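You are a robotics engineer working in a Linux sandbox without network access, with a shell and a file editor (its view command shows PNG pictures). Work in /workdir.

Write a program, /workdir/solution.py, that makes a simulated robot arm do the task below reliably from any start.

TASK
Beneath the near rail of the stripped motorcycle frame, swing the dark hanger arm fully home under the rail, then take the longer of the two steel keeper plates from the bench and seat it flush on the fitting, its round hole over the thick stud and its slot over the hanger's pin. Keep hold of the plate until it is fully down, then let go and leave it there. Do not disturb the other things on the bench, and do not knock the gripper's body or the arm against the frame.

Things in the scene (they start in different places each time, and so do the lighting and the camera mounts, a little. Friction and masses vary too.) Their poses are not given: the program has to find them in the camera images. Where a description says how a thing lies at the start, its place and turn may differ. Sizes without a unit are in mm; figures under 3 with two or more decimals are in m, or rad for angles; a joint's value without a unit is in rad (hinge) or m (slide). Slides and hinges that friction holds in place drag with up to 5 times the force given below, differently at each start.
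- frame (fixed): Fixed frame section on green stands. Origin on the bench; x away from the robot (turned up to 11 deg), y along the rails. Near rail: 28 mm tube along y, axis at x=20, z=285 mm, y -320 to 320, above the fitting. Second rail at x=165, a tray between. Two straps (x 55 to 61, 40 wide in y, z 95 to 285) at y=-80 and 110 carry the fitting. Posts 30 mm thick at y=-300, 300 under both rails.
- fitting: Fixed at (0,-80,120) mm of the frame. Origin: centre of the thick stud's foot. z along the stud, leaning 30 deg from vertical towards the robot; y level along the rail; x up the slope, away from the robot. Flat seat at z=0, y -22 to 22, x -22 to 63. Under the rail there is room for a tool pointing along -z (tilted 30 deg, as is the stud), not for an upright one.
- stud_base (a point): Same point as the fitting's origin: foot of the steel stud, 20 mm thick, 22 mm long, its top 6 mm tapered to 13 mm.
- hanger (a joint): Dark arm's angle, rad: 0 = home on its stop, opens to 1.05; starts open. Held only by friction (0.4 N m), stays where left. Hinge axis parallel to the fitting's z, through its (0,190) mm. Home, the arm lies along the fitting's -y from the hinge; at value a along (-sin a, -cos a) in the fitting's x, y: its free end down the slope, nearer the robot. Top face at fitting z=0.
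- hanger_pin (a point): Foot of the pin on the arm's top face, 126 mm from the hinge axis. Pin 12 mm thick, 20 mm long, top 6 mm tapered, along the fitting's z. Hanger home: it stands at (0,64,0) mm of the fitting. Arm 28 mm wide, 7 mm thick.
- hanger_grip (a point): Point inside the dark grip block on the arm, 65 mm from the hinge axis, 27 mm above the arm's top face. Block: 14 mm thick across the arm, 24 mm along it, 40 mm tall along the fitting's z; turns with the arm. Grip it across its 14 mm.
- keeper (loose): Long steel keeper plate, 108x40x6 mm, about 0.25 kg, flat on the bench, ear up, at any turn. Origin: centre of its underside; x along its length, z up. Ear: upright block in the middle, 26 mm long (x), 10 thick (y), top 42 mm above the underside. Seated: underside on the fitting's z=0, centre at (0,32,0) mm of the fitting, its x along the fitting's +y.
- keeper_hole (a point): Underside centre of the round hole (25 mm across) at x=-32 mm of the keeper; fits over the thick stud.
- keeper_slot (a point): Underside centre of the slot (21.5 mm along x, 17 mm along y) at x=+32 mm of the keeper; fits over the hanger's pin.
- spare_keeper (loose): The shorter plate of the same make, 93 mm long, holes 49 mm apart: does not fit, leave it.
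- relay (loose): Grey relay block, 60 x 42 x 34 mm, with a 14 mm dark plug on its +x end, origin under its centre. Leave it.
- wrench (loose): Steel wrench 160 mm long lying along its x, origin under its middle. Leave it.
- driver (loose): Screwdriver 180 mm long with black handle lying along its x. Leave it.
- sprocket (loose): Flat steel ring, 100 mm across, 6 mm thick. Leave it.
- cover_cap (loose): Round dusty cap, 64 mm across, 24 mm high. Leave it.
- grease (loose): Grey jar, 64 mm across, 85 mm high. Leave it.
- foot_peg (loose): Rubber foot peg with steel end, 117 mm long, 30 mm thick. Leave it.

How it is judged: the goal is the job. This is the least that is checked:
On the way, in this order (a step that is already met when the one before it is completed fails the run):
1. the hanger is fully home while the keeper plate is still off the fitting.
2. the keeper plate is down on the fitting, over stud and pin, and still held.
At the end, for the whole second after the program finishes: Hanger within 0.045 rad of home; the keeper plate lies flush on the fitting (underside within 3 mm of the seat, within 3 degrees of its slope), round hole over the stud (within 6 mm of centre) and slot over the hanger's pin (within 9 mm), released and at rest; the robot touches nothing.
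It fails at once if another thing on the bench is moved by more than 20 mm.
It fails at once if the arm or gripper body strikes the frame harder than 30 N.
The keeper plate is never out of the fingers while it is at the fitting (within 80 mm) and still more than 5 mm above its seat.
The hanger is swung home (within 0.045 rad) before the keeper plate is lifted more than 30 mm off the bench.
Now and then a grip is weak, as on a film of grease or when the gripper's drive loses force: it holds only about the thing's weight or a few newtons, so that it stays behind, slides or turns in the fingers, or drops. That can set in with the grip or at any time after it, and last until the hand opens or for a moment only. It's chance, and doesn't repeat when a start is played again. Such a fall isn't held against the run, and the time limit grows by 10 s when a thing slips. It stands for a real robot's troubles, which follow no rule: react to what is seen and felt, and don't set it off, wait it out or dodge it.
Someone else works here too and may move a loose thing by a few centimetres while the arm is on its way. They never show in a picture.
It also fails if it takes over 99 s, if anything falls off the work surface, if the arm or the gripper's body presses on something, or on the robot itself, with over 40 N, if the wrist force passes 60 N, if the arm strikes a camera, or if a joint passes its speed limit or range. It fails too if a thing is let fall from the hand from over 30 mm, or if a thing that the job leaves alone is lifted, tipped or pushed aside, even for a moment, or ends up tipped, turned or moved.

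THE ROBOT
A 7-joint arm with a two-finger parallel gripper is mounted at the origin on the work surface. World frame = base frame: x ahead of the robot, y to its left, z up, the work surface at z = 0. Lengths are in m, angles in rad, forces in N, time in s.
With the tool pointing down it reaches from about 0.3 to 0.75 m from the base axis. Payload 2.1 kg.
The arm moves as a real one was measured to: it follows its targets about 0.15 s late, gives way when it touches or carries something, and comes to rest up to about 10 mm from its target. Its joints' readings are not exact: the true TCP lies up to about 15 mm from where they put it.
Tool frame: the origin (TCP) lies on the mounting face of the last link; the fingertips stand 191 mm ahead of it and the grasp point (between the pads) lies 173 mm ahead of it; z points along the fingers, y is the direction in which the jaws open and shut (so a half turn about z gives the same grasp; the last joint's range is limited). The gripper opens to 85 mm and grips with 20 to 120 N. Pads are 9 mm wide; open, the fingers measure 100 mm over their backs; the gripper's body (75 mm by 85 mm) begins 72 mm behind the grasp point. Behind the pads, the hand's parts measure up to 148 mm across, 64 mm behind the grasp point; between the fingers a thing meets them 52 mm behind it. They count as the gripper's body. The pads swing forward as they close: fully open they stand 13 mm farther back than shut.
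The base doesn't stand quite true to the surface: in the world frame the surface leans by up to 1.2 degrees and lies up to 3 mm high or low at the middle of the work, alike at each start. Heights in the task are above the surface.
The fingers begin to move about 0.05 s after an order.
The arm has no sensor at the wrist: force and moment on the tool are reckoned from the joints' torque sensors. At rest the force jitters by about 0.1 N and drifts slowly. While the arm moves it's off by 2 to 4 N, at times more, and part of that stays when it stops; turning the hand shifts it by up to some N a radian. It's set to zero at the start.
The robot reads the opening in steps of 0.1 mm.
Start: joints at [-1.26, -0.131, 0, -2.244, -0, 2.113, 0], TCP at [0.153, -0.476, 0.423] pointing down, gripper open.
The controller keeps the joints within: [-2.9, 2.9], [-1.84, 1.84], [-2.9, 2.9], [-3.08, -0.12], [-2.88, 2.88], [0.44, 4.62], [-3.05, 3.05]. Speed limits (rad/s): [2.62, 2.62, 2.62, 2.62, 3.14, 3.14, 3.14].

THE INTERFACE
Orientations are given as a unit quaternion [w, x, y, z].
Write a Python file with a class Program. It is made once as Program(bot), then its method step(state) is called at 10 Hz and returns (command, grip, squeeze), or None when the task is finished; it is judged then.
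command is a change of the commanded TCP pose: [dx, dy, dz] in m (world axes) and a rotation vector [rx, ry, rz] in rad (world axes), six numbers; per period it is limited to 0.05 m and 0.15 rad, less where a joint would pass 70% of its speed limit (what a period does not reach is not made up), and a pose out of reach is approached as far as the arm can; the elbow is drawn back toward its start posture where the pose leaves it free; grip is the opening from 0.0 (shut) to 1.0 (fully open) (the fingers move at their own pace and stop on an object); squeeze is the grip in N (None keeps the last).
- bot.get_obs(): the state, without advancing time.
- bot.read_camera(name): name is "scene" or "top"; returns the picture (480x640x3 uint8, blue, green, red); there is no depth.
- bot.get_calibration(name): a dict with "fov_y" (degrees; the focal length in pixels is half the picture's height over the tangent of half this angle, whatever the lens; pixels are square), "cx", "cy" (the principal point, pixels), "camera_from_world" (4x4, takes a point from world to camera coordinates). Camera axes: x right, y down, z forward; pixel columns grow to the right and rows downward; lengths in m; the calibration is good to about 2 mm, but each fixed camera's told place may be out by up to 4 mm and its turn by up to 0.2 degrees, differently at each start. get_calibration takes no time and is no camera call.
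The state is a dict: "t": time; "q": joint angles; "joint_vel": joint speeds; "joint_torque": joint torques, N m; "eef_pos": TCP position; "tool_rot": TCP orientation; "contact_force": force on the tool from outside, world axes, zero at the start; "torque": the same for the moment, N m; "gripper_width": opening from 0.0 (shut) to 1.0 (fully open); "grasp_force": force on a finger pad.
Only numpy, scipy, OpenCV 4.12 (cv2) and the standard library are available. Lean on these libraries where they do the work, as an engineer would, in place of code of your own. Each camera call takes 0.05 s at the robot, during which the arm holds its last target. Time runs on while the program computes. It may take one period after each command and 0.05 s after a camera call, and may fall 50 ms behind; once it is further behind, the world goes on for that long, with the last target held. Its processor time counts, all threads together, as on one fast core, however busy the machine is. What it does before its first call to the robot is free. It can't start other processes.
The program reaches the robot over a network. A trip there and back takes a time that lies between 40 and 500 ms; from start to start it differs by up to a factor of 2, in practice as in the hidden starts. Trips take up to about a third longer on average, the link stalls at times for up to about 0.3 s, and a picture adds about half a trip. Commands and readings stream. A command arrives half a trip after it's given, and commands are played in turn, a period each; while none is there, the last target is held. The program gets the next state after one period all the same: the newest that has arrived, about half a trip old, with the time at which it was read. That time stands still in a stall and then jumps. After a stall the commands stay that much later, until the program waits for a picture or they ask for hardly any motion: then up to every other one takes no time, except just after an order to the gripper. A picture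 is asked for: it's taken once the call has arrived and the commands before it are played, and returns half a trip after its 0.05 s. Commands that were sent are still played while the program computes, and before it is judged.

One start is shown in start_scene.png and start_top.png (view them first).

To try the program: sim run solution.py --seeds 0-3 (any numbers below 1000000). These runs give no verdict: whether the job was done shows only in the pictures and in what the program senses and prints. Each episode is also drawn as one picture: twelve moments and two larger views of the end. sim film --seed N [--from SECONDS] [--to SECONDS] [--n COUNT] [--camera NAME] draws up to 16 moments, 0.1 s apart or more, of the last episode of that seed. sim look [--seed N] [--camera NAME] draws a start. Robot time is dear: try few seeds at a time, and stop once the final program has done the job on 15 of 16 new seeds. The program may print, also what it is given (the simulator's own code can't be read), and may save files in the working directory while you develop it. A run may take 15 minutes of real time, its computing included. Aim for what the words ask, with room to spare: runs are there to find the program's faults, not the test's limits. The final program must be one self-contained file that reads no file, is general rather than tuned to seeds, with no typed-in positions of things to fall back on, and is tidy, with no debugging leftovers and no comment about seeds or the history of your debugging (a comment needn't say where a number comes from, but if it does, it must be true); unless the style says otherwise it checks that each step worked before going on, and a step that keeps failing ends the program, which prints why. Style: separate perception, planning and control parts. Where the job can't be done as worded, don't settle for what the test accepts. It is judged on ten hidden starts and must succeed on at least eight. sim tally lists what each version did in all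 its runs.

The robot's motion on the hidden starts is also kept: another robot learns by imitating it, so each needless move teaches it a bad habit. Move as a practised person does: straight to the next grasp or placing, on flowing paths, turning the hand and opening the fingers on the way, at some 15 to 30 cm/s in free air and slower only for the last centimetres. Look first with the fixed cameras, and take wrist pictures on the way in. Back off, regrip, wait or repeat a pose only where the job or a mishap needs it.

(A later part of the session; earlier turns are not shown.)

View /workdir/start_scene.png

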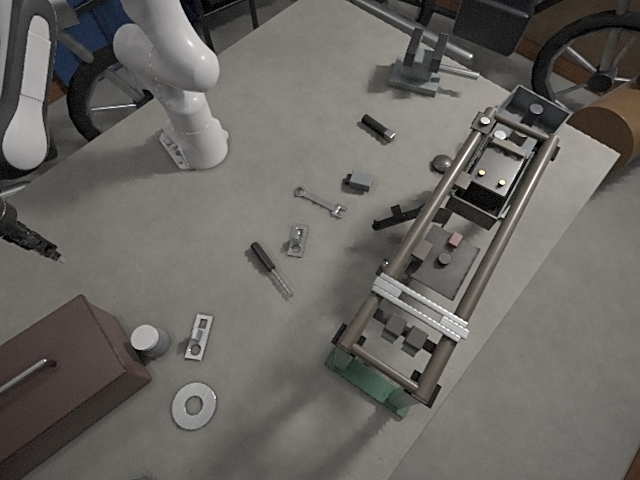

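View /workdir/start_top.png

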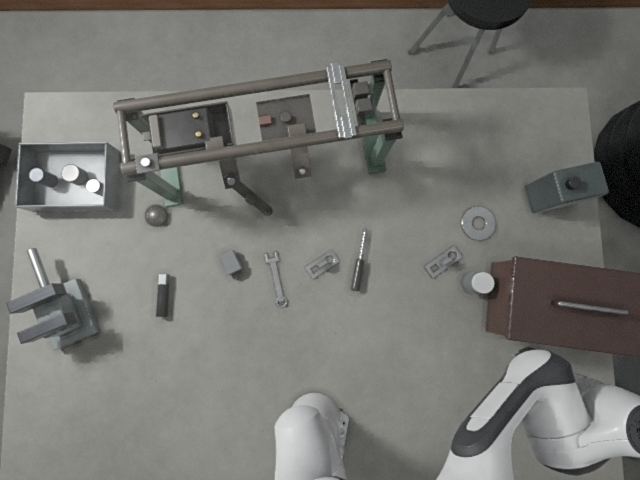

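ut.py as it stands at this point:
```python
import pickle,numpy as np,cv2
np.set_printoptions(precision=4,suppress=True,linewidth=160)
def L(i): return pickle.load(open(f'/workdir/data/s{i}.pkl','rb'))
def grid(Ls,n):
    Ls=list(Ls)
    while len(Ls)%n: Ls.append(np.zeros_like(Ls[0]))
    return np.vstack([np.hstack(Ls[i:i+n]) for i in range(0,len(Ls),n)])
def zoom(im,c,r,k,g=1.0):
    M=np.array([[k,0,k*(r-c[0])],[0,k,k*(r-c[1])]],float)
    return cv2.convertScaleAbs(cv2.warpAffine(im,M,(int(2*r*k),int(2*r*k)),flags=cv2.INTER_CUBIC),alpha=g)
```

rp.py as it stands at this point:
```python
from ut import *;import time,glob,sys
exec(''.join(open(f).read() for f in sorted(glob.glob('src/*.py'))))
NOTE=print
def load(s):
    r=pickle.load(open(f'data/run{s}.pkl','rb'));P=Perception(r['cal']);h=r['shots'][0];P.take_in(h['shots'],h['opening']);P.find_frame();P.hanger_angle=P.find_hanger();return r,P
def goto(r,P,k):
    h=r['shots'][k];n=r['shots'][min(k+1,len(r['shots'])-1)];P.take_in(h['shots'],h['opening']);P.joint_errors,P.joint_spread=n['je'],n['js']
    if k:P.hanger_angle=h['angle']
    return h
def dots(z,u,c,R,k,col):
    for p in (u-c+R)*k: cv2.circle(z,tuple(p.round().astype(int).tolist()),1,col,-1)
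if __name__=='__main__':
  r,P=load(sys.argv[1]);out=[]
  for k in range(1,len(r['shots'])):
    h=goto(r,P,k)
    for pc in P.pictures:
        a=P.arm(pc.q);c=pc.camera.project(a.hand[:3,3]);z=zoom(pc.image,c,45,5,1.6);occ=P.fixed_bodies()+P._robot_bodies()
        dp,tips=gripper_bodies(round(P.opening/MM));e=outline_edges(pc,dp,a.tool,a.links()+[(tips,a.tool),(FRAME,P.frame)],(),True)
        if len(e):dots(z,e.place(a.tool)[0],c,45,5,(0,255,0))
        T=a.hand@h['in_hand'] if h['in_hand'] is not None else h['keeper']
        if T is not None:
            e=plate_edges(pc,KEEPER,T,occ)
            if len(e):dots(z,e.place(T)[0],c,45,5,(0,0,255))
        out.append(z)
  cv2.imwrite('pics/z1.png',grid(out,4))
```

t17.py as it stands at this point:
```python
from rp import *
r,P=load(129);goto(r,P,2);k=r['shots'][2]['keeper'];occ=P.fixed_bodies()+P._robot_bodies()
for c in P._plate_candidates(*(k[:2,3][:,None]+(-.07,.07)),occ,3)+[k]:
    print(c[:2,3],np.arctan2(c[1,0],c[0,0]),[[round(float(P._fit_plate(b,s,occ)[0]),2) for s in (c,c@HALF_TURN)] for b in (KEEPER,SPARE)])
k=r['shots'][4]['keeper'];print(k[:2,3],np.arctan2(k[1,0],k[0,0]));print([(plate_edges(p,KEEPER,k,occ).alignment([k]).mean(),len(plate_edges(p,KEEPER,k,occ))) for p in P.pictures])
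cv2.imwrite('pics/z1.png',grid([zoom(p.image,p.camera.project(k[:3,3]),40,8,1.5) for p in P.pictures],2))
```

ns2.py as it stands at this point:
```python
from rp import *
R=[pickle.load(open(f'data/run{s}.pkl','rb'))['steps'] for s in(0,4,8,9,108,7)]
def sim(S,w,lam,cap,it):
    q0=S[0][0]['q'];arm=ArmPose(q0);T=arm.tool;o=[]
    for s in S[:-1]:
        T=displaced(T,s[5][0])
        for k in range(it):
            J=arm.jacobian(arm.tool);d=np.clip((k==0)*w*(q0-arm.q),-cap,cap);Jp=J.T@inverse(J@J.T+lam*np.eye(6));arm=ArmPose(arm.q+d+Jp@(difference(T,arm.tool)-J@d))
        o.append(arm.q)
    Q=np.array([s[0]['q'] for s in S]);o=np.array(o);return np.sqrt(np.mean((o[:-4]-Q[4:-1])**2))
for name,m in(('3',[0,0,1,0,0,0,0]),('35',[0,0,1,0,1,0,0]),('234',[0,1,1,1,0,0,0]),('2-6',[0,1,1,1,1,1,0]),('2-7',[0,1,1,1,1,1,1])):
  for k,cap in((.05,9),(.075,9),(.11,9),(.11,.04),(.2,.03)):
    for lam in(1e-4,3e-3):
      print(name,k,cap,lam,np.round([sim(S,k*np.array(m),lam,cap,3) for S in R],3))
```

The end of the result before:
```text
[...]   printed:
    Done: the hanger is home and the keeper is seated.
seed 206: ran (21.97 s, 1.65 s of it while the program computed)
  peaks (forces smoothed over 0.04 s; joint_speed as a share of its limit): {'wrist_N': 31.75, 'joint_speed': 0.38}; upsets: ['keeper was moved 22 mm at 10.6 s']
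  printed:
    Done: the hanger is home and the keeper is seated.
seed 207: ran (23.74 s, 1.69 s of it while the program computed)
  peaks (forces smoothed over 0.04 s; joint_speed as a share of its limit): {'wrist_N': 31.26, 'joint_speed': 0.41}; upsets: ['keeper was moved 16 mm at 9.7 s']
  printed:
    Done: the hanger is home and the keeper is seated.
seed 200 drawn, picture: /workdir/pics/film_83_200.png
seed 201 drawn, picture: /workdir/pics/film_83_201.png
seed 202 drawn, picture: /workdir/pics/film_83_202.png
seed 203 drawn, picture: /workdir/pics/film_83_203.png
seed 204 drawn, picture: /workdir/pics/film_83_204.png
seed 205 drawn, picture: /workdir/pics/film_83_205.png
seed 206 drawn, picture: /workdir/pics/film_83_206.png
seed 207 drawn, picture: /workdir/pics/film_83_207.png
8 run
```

```bash
cd /workdir && sim run solution.py --seeds 208-215 | grep -v drawn; cat > ends.py <<'E'
import glob,os,sys,cv2
from ut import grid
out=[]
for s in range(200,216):
    im=cv2.imread(max(glob.glob(f'pics/film_*_{s}.png'),key=os.path.getmtime))[675:,:600]
    z=cv2.convertScaleAbs(cv2.resize(im[120:250,220:420],None,fx=2.5,fy=2.5,interpolation=cv2.INTER_CUBIC),alpha=1.4);cv2.putText(z,str(s),(5,20),0,.7,(0,255,255),2);out.append(z)
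cv2.imwrite('pics/z1.png',grid(out,4))
E
python3 ends.py
```

View /workdir/pics/z1.png

```text
seed 208: ran (23.59 s, 1.73 s of it while the program computed)
  peaks (forces smoothed over 0.04 s; joint_speed as a share of its limit): {'wrist_N': 33.42, 'joint_speed': 0.44}
  printed:
    Done: the hanger is home and the keeper is seated.
seed 209: ran (24.38 s, 1.68 s of it while the program computed)
  peaks (forces smoothed over 0.04 s; joint_speed as a share of its limit): {'wrist_N': 38.11, 'joint_speed': 0.49}
  printed:
    Done: the hanger is home and the keeper is seated.
seed 210: ran (20.81 s, 1.59 s of it while the program computed)
  peaks (forces smoothed over 0.04 s; joint_speed as a share of its limit): {'wrist_N': 32.85, 'joint_speed': 0.37}; upsets: ['keeper was moved 23 mm at 3.9 s']
  printed:
    Done: the hanger is home and the keeper is seated.
seed 211: ran (22.95 s, 1.75 s of it while the program computed)
  peaks (forces smoothed over 0.04 s; joint_speed as a share of its limit): {'wrist_N': 25.47, 'joint_speed': 0.34}; upsets: ['keeper was moved 22 mm at 3.3 s']
  printed:
    Done: the hanger is home and the keeper is seated.
seed 212: ran (23.86 s, 2.0 s of it while the program computed)
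  peaks (forces smoothed over 0.04 s; joint_speed as a share of its limit): {'wrist_N': 27.41, 'joint_speed': 0.38}
  printed:
    Done: the hanger is home and the keeper is seated.
seed 213: ran (21.74 s, 1.61 s of it while the program computed)
  peaks (forces smoothed over 0.04 s; joint_speed as a share of its limit): {'wrist_N': 22.94, 'joint_speed': 0.46}
  printed:
    Done: the hanger is home and the keeper is seated.
seed 214: ran (26.97 s, 2.02 s of it while the program computed)
  peaks (forces smoothed over 0.04 s; joint_speed as a share of its limit): {'wrist_N': 39.56, 'joint_speed': 0.63}; upsets: ['keeper was moved 24 mm at 3.4 s']
  printed:
    Done: the hanger is home and the keeper is seated.
seed 215: ran (20.15 s, 1.52 s of it while the program computed)
  peaks (forces smoothed over 0.04 s; joint_speed as a share of its limit): {'wrist_N': 22.43, 'joint_speed': 0.4}; upsets: ['keeper was moved 25 mm at 3.3 s']
  printed:
    Done: the hanger is home and the keeper is seated.
8 run
```

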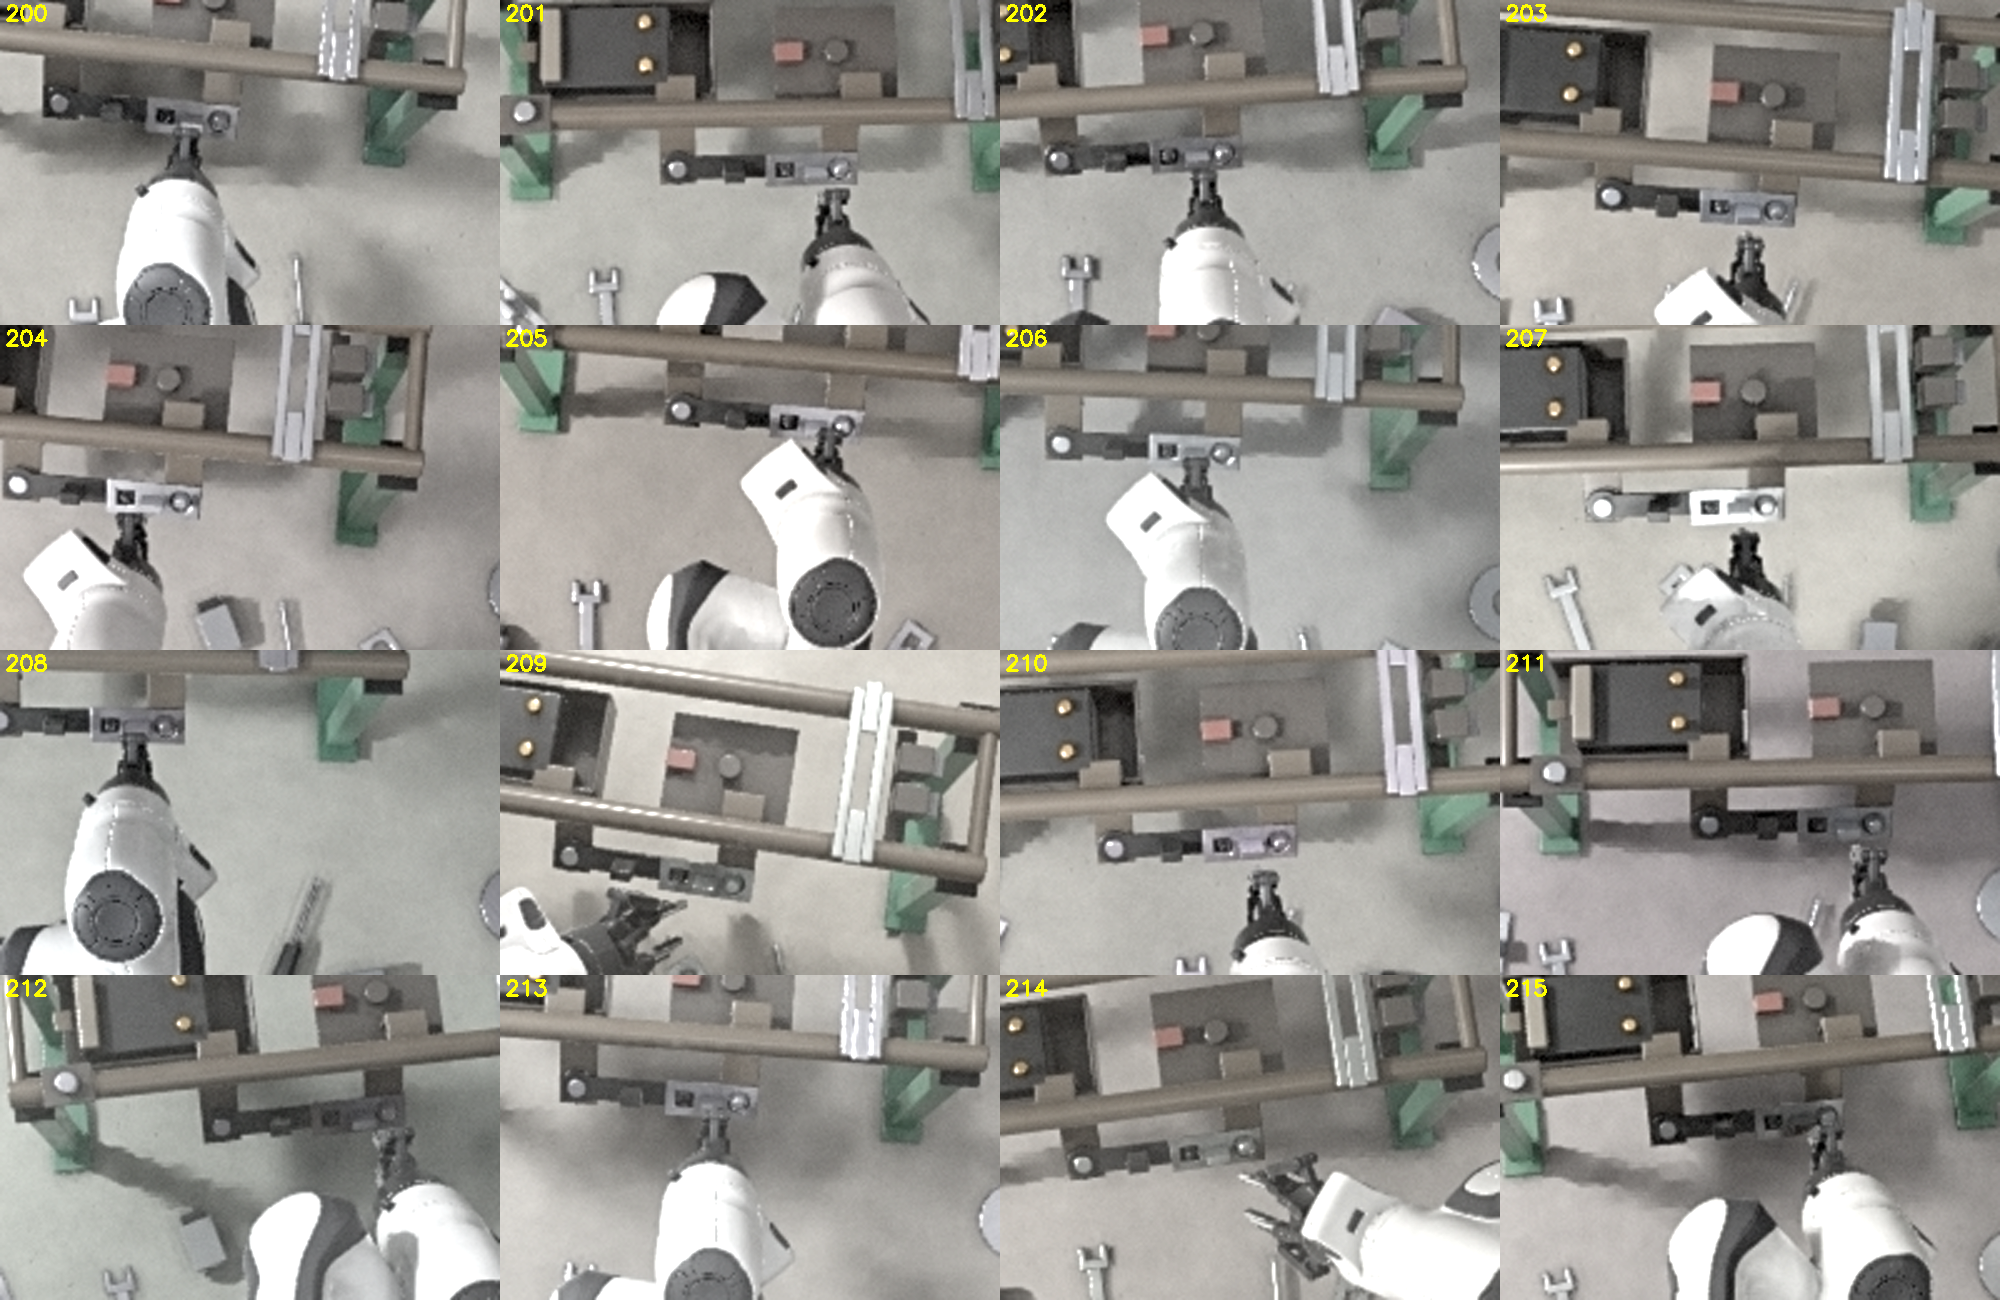

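```bash
cd /workdir && sim tally; cp $(ls -t pics/film_*_214.png | head -1) pics/z2.png; wc -l solution.py; grep -nE "open\(|NOTE|seed|pickle" solution.py
```

View /workdir/pics/z2.png

```text
versions 1-5: 29 runs
version 6, dev.py: 3 runs, on seeds 0,4,7; peak wrist force 31 N, highest fall 0 mm, largest shift of a thing to be left alone 0 mm
version 7, dev.py: 4 runs, on seeds 7-9,108; peak wrist force 65 N, highest fall 0 mm, largest shift of a thing to be left alone 0 mm
version 8, dev.py: 1 runs, on seeds 7; peak wrist force 67 N, highest fall 0 mm, largest shift of a thing to be left alone 0 mm
version 9, dev.py: 3 runs, on seeds 7,20-21; peak wrist force 62 N, highest fall 0 mm, largest shift of a thing to be left alone 0 mm
version 10, dev.py: 4 runs, on seeds 7,22-23,108; peak wrist force 38 N, highest fall 0 mm, largest shift of a thing to be left alone 0 mm
version 11, dev.py: 6 runs, on seeds 24-29; peak wrist force 35 N, highest fall 32 mm, largest shift of a thing to be left alone 60 mm
version 12, dev.py: 5 runs, on seeds 29-31,125,129; peak wrist force 0 N, highest fall 0 mm, largest shift of a thing to be left alone 0 mm
version 13, dev.py: 5 runs, on seeds 29-31,125,129; peak wrist force 34 N, highest fall 0 mm, largest shift of a thing to be left alone 0 mm
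version 14, dev.py: 11 runs, on seeds 7,29,32-39,125; peak wrist force 38 N, highest fall 20 mm, largest shift of a thing to be left alone 43 mm
version 15, dev.py: 2 runs, on seeds 21-22; peak wrist force 35 N, highest fall 0 mm, largest shift of a thing to be left alone 0 mm
version 16, dev.py: 2 runs, on seeds 21,23; peak wrist force 29 N, highest fall 0 mm, largest shift of a thing to be left alone 0 mm
version 17, solution.py as it stands: 16 runs, on seeds 200-215; peak wrist force 44 N, highest fall 0 mm, largest shift of a thing to be left alone 0 mm
1503 solution.py
```

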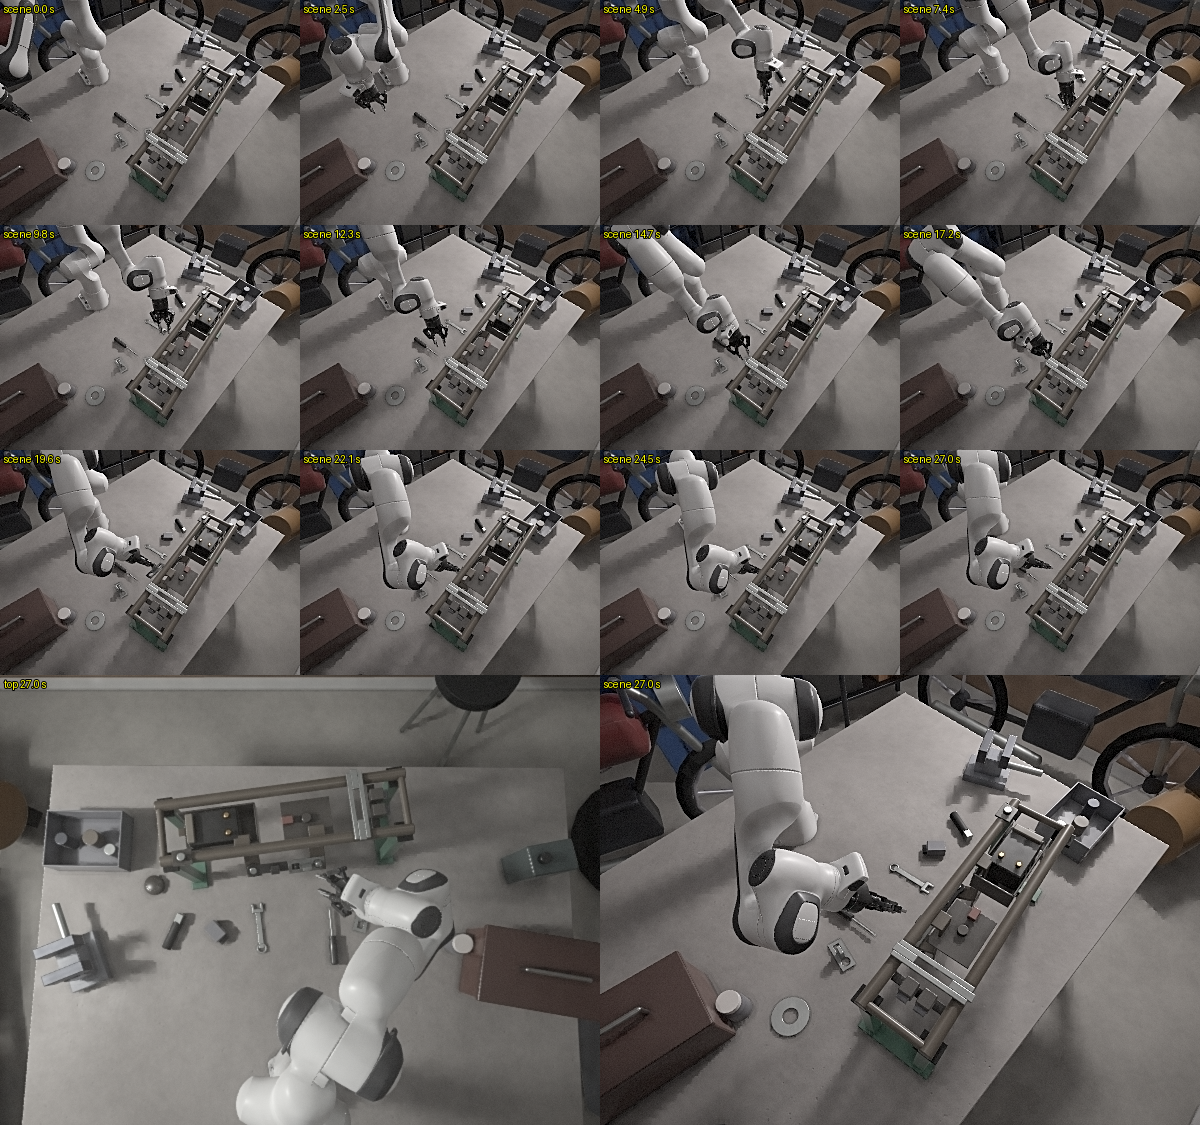

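```bash
cd /workdir && cat > t21.py <<'E'
from ut import *
out=[]
for s in (24,25,26,27,28,7,29,125,32,33,34,35,36,37,38,39):
    r=pickle.load(open(f'data/run{s}.pkl','rb'));a,b=[cv2.cvtColor(r['shots'][k]['shots']['top'][0],cv2.COLOR_BGR2GRAY) for k in (0,-1)]
    z=cv2.convertScaleAbs(cv2.merge([b,b,a])[150:350,90:560],alpha=1.4);cv2.putText(z,str(s),(5,20),0,.7,(0,255,255),2);out.append(cv2.resize(z,None,fx=1.4,fy=1.4))
cv2.imwrite('pics/z1.png',grid(out,3))
E
python3 t21.py
```

View /workdir/pics/z1.png

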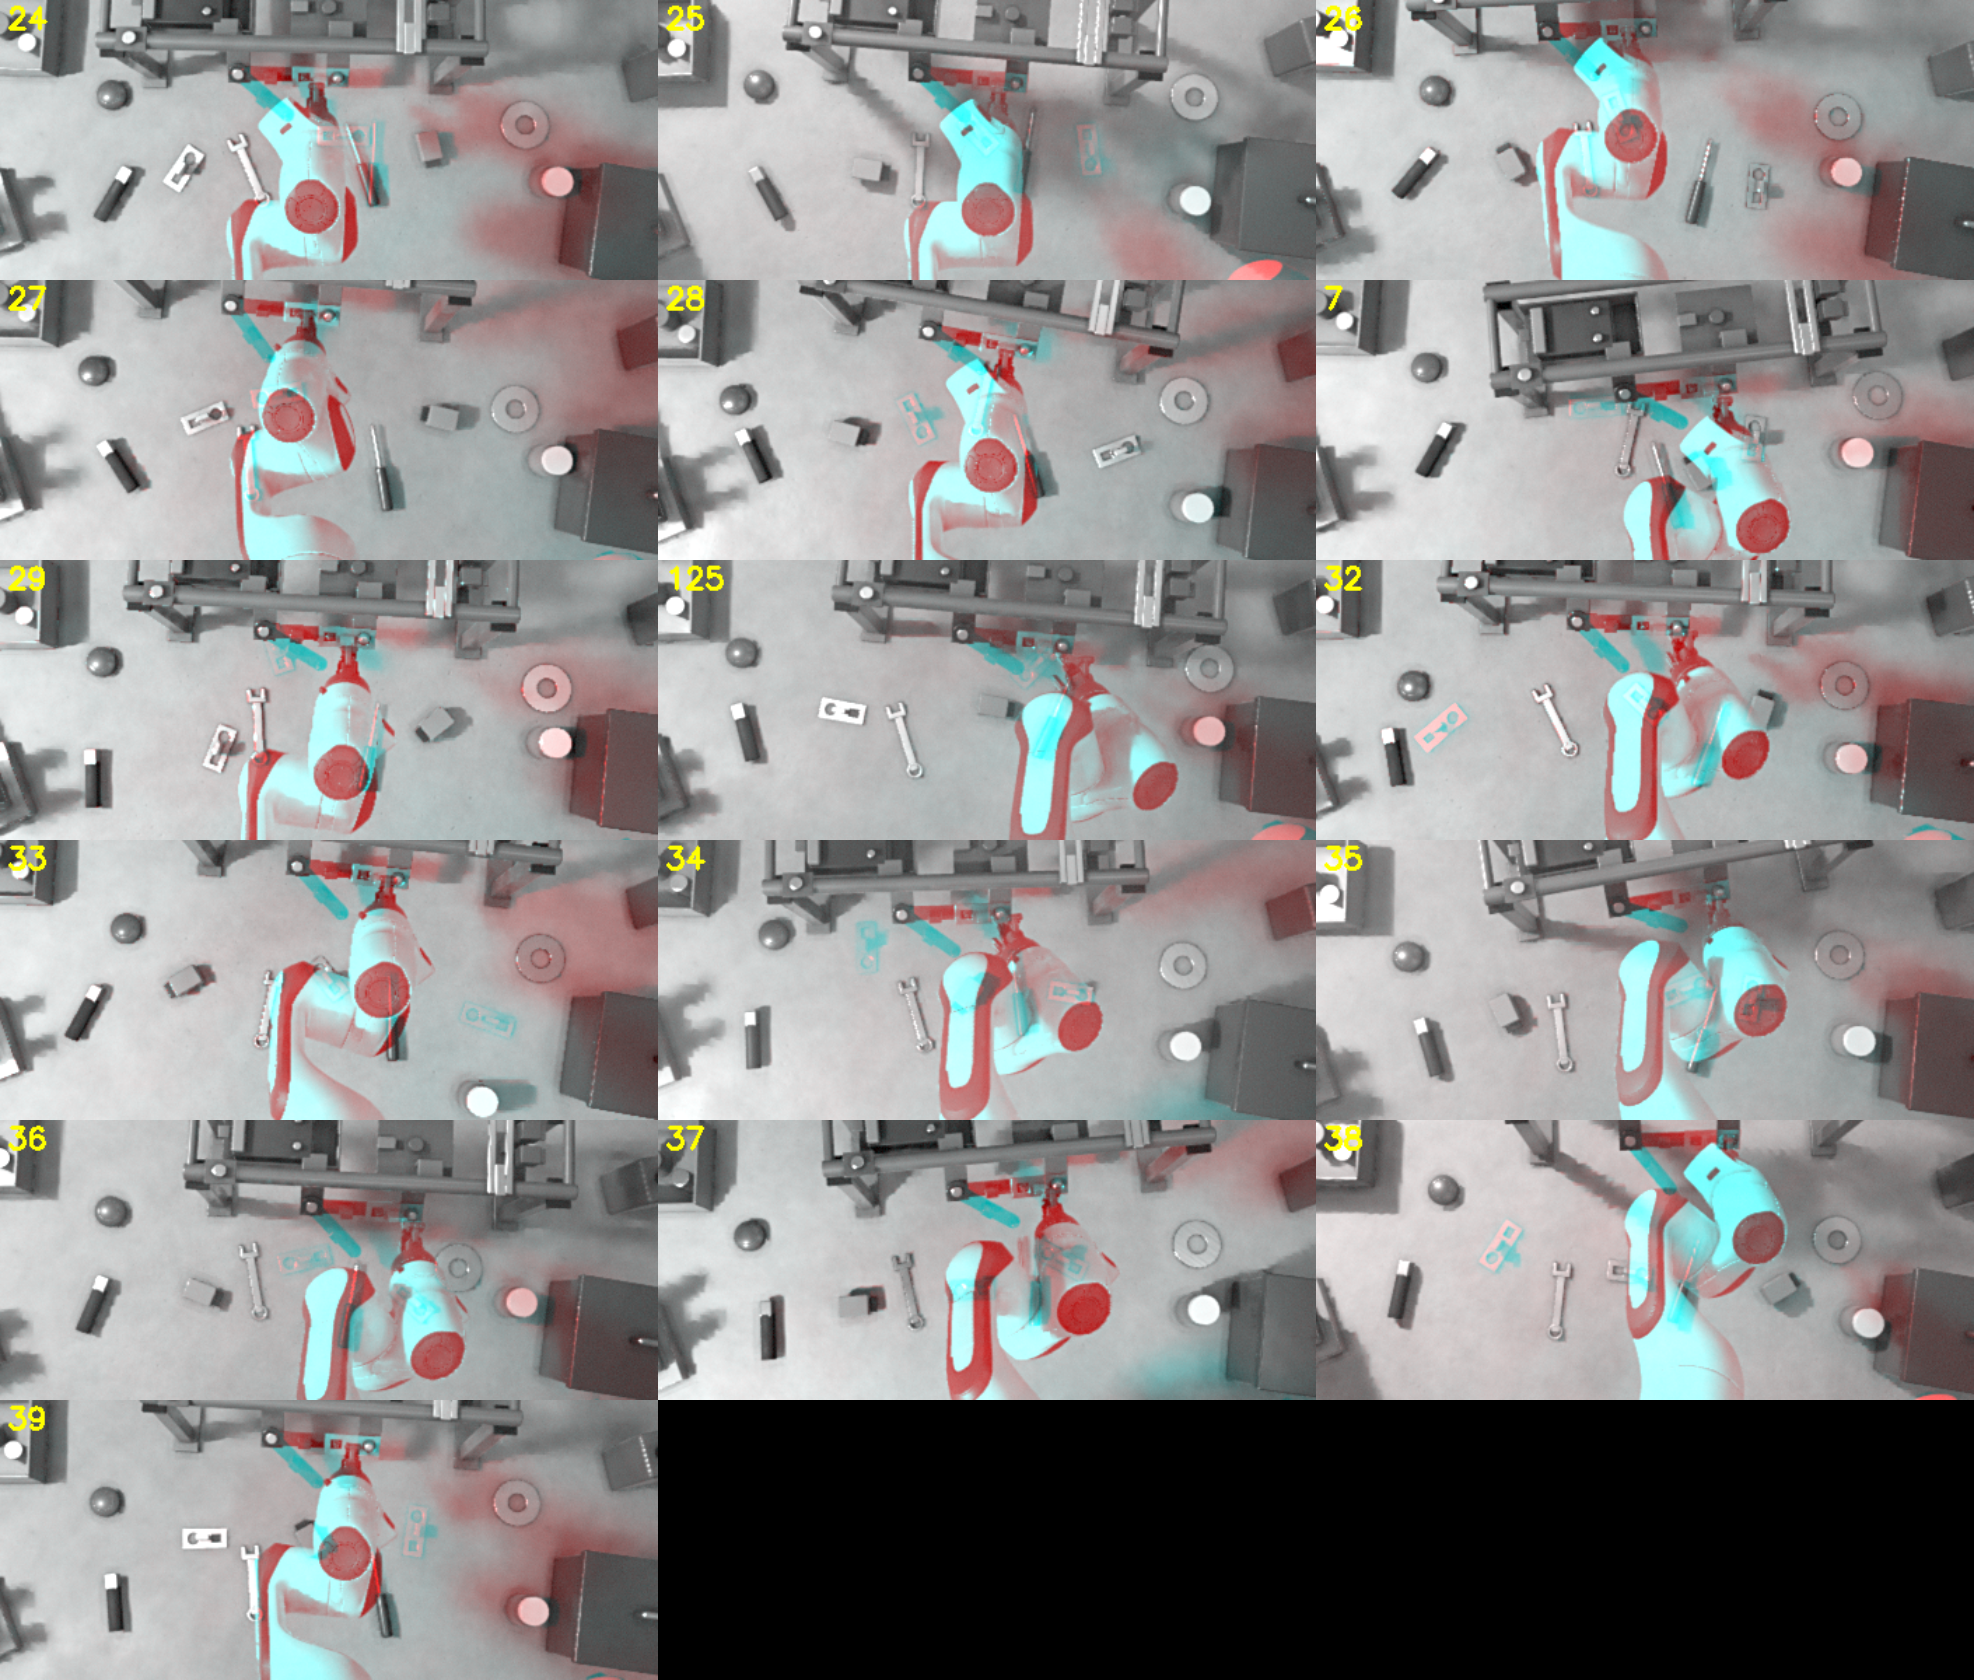

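```bash
cd /workdir && cat > t22.py <<'E'
from rp import *
out=[]
for s,ks in ((24,(0,2,3)),(37,(0,2,3)),(125,(0,2,4)),(36,(0,2,3))):
    r,P=load(s);K=[h['keeper'] for h in r['shots'] if h['keeper'] is not None][0]
    for c,cam in P.cameras.items():
        for k in ks: z=zoom(r['shots'][k]['shots'][c][0],cam.project(K[:3,3]),55,3,1.4);cv2.putText(z,f'{s} {k}',(5,20),0,.7,(0,255,255),2);out.append(z)
cv2.imwrite('pics/z1.png',grid(out,6))
E
python3 t22.py
```

View /workdir/pics/z1.png

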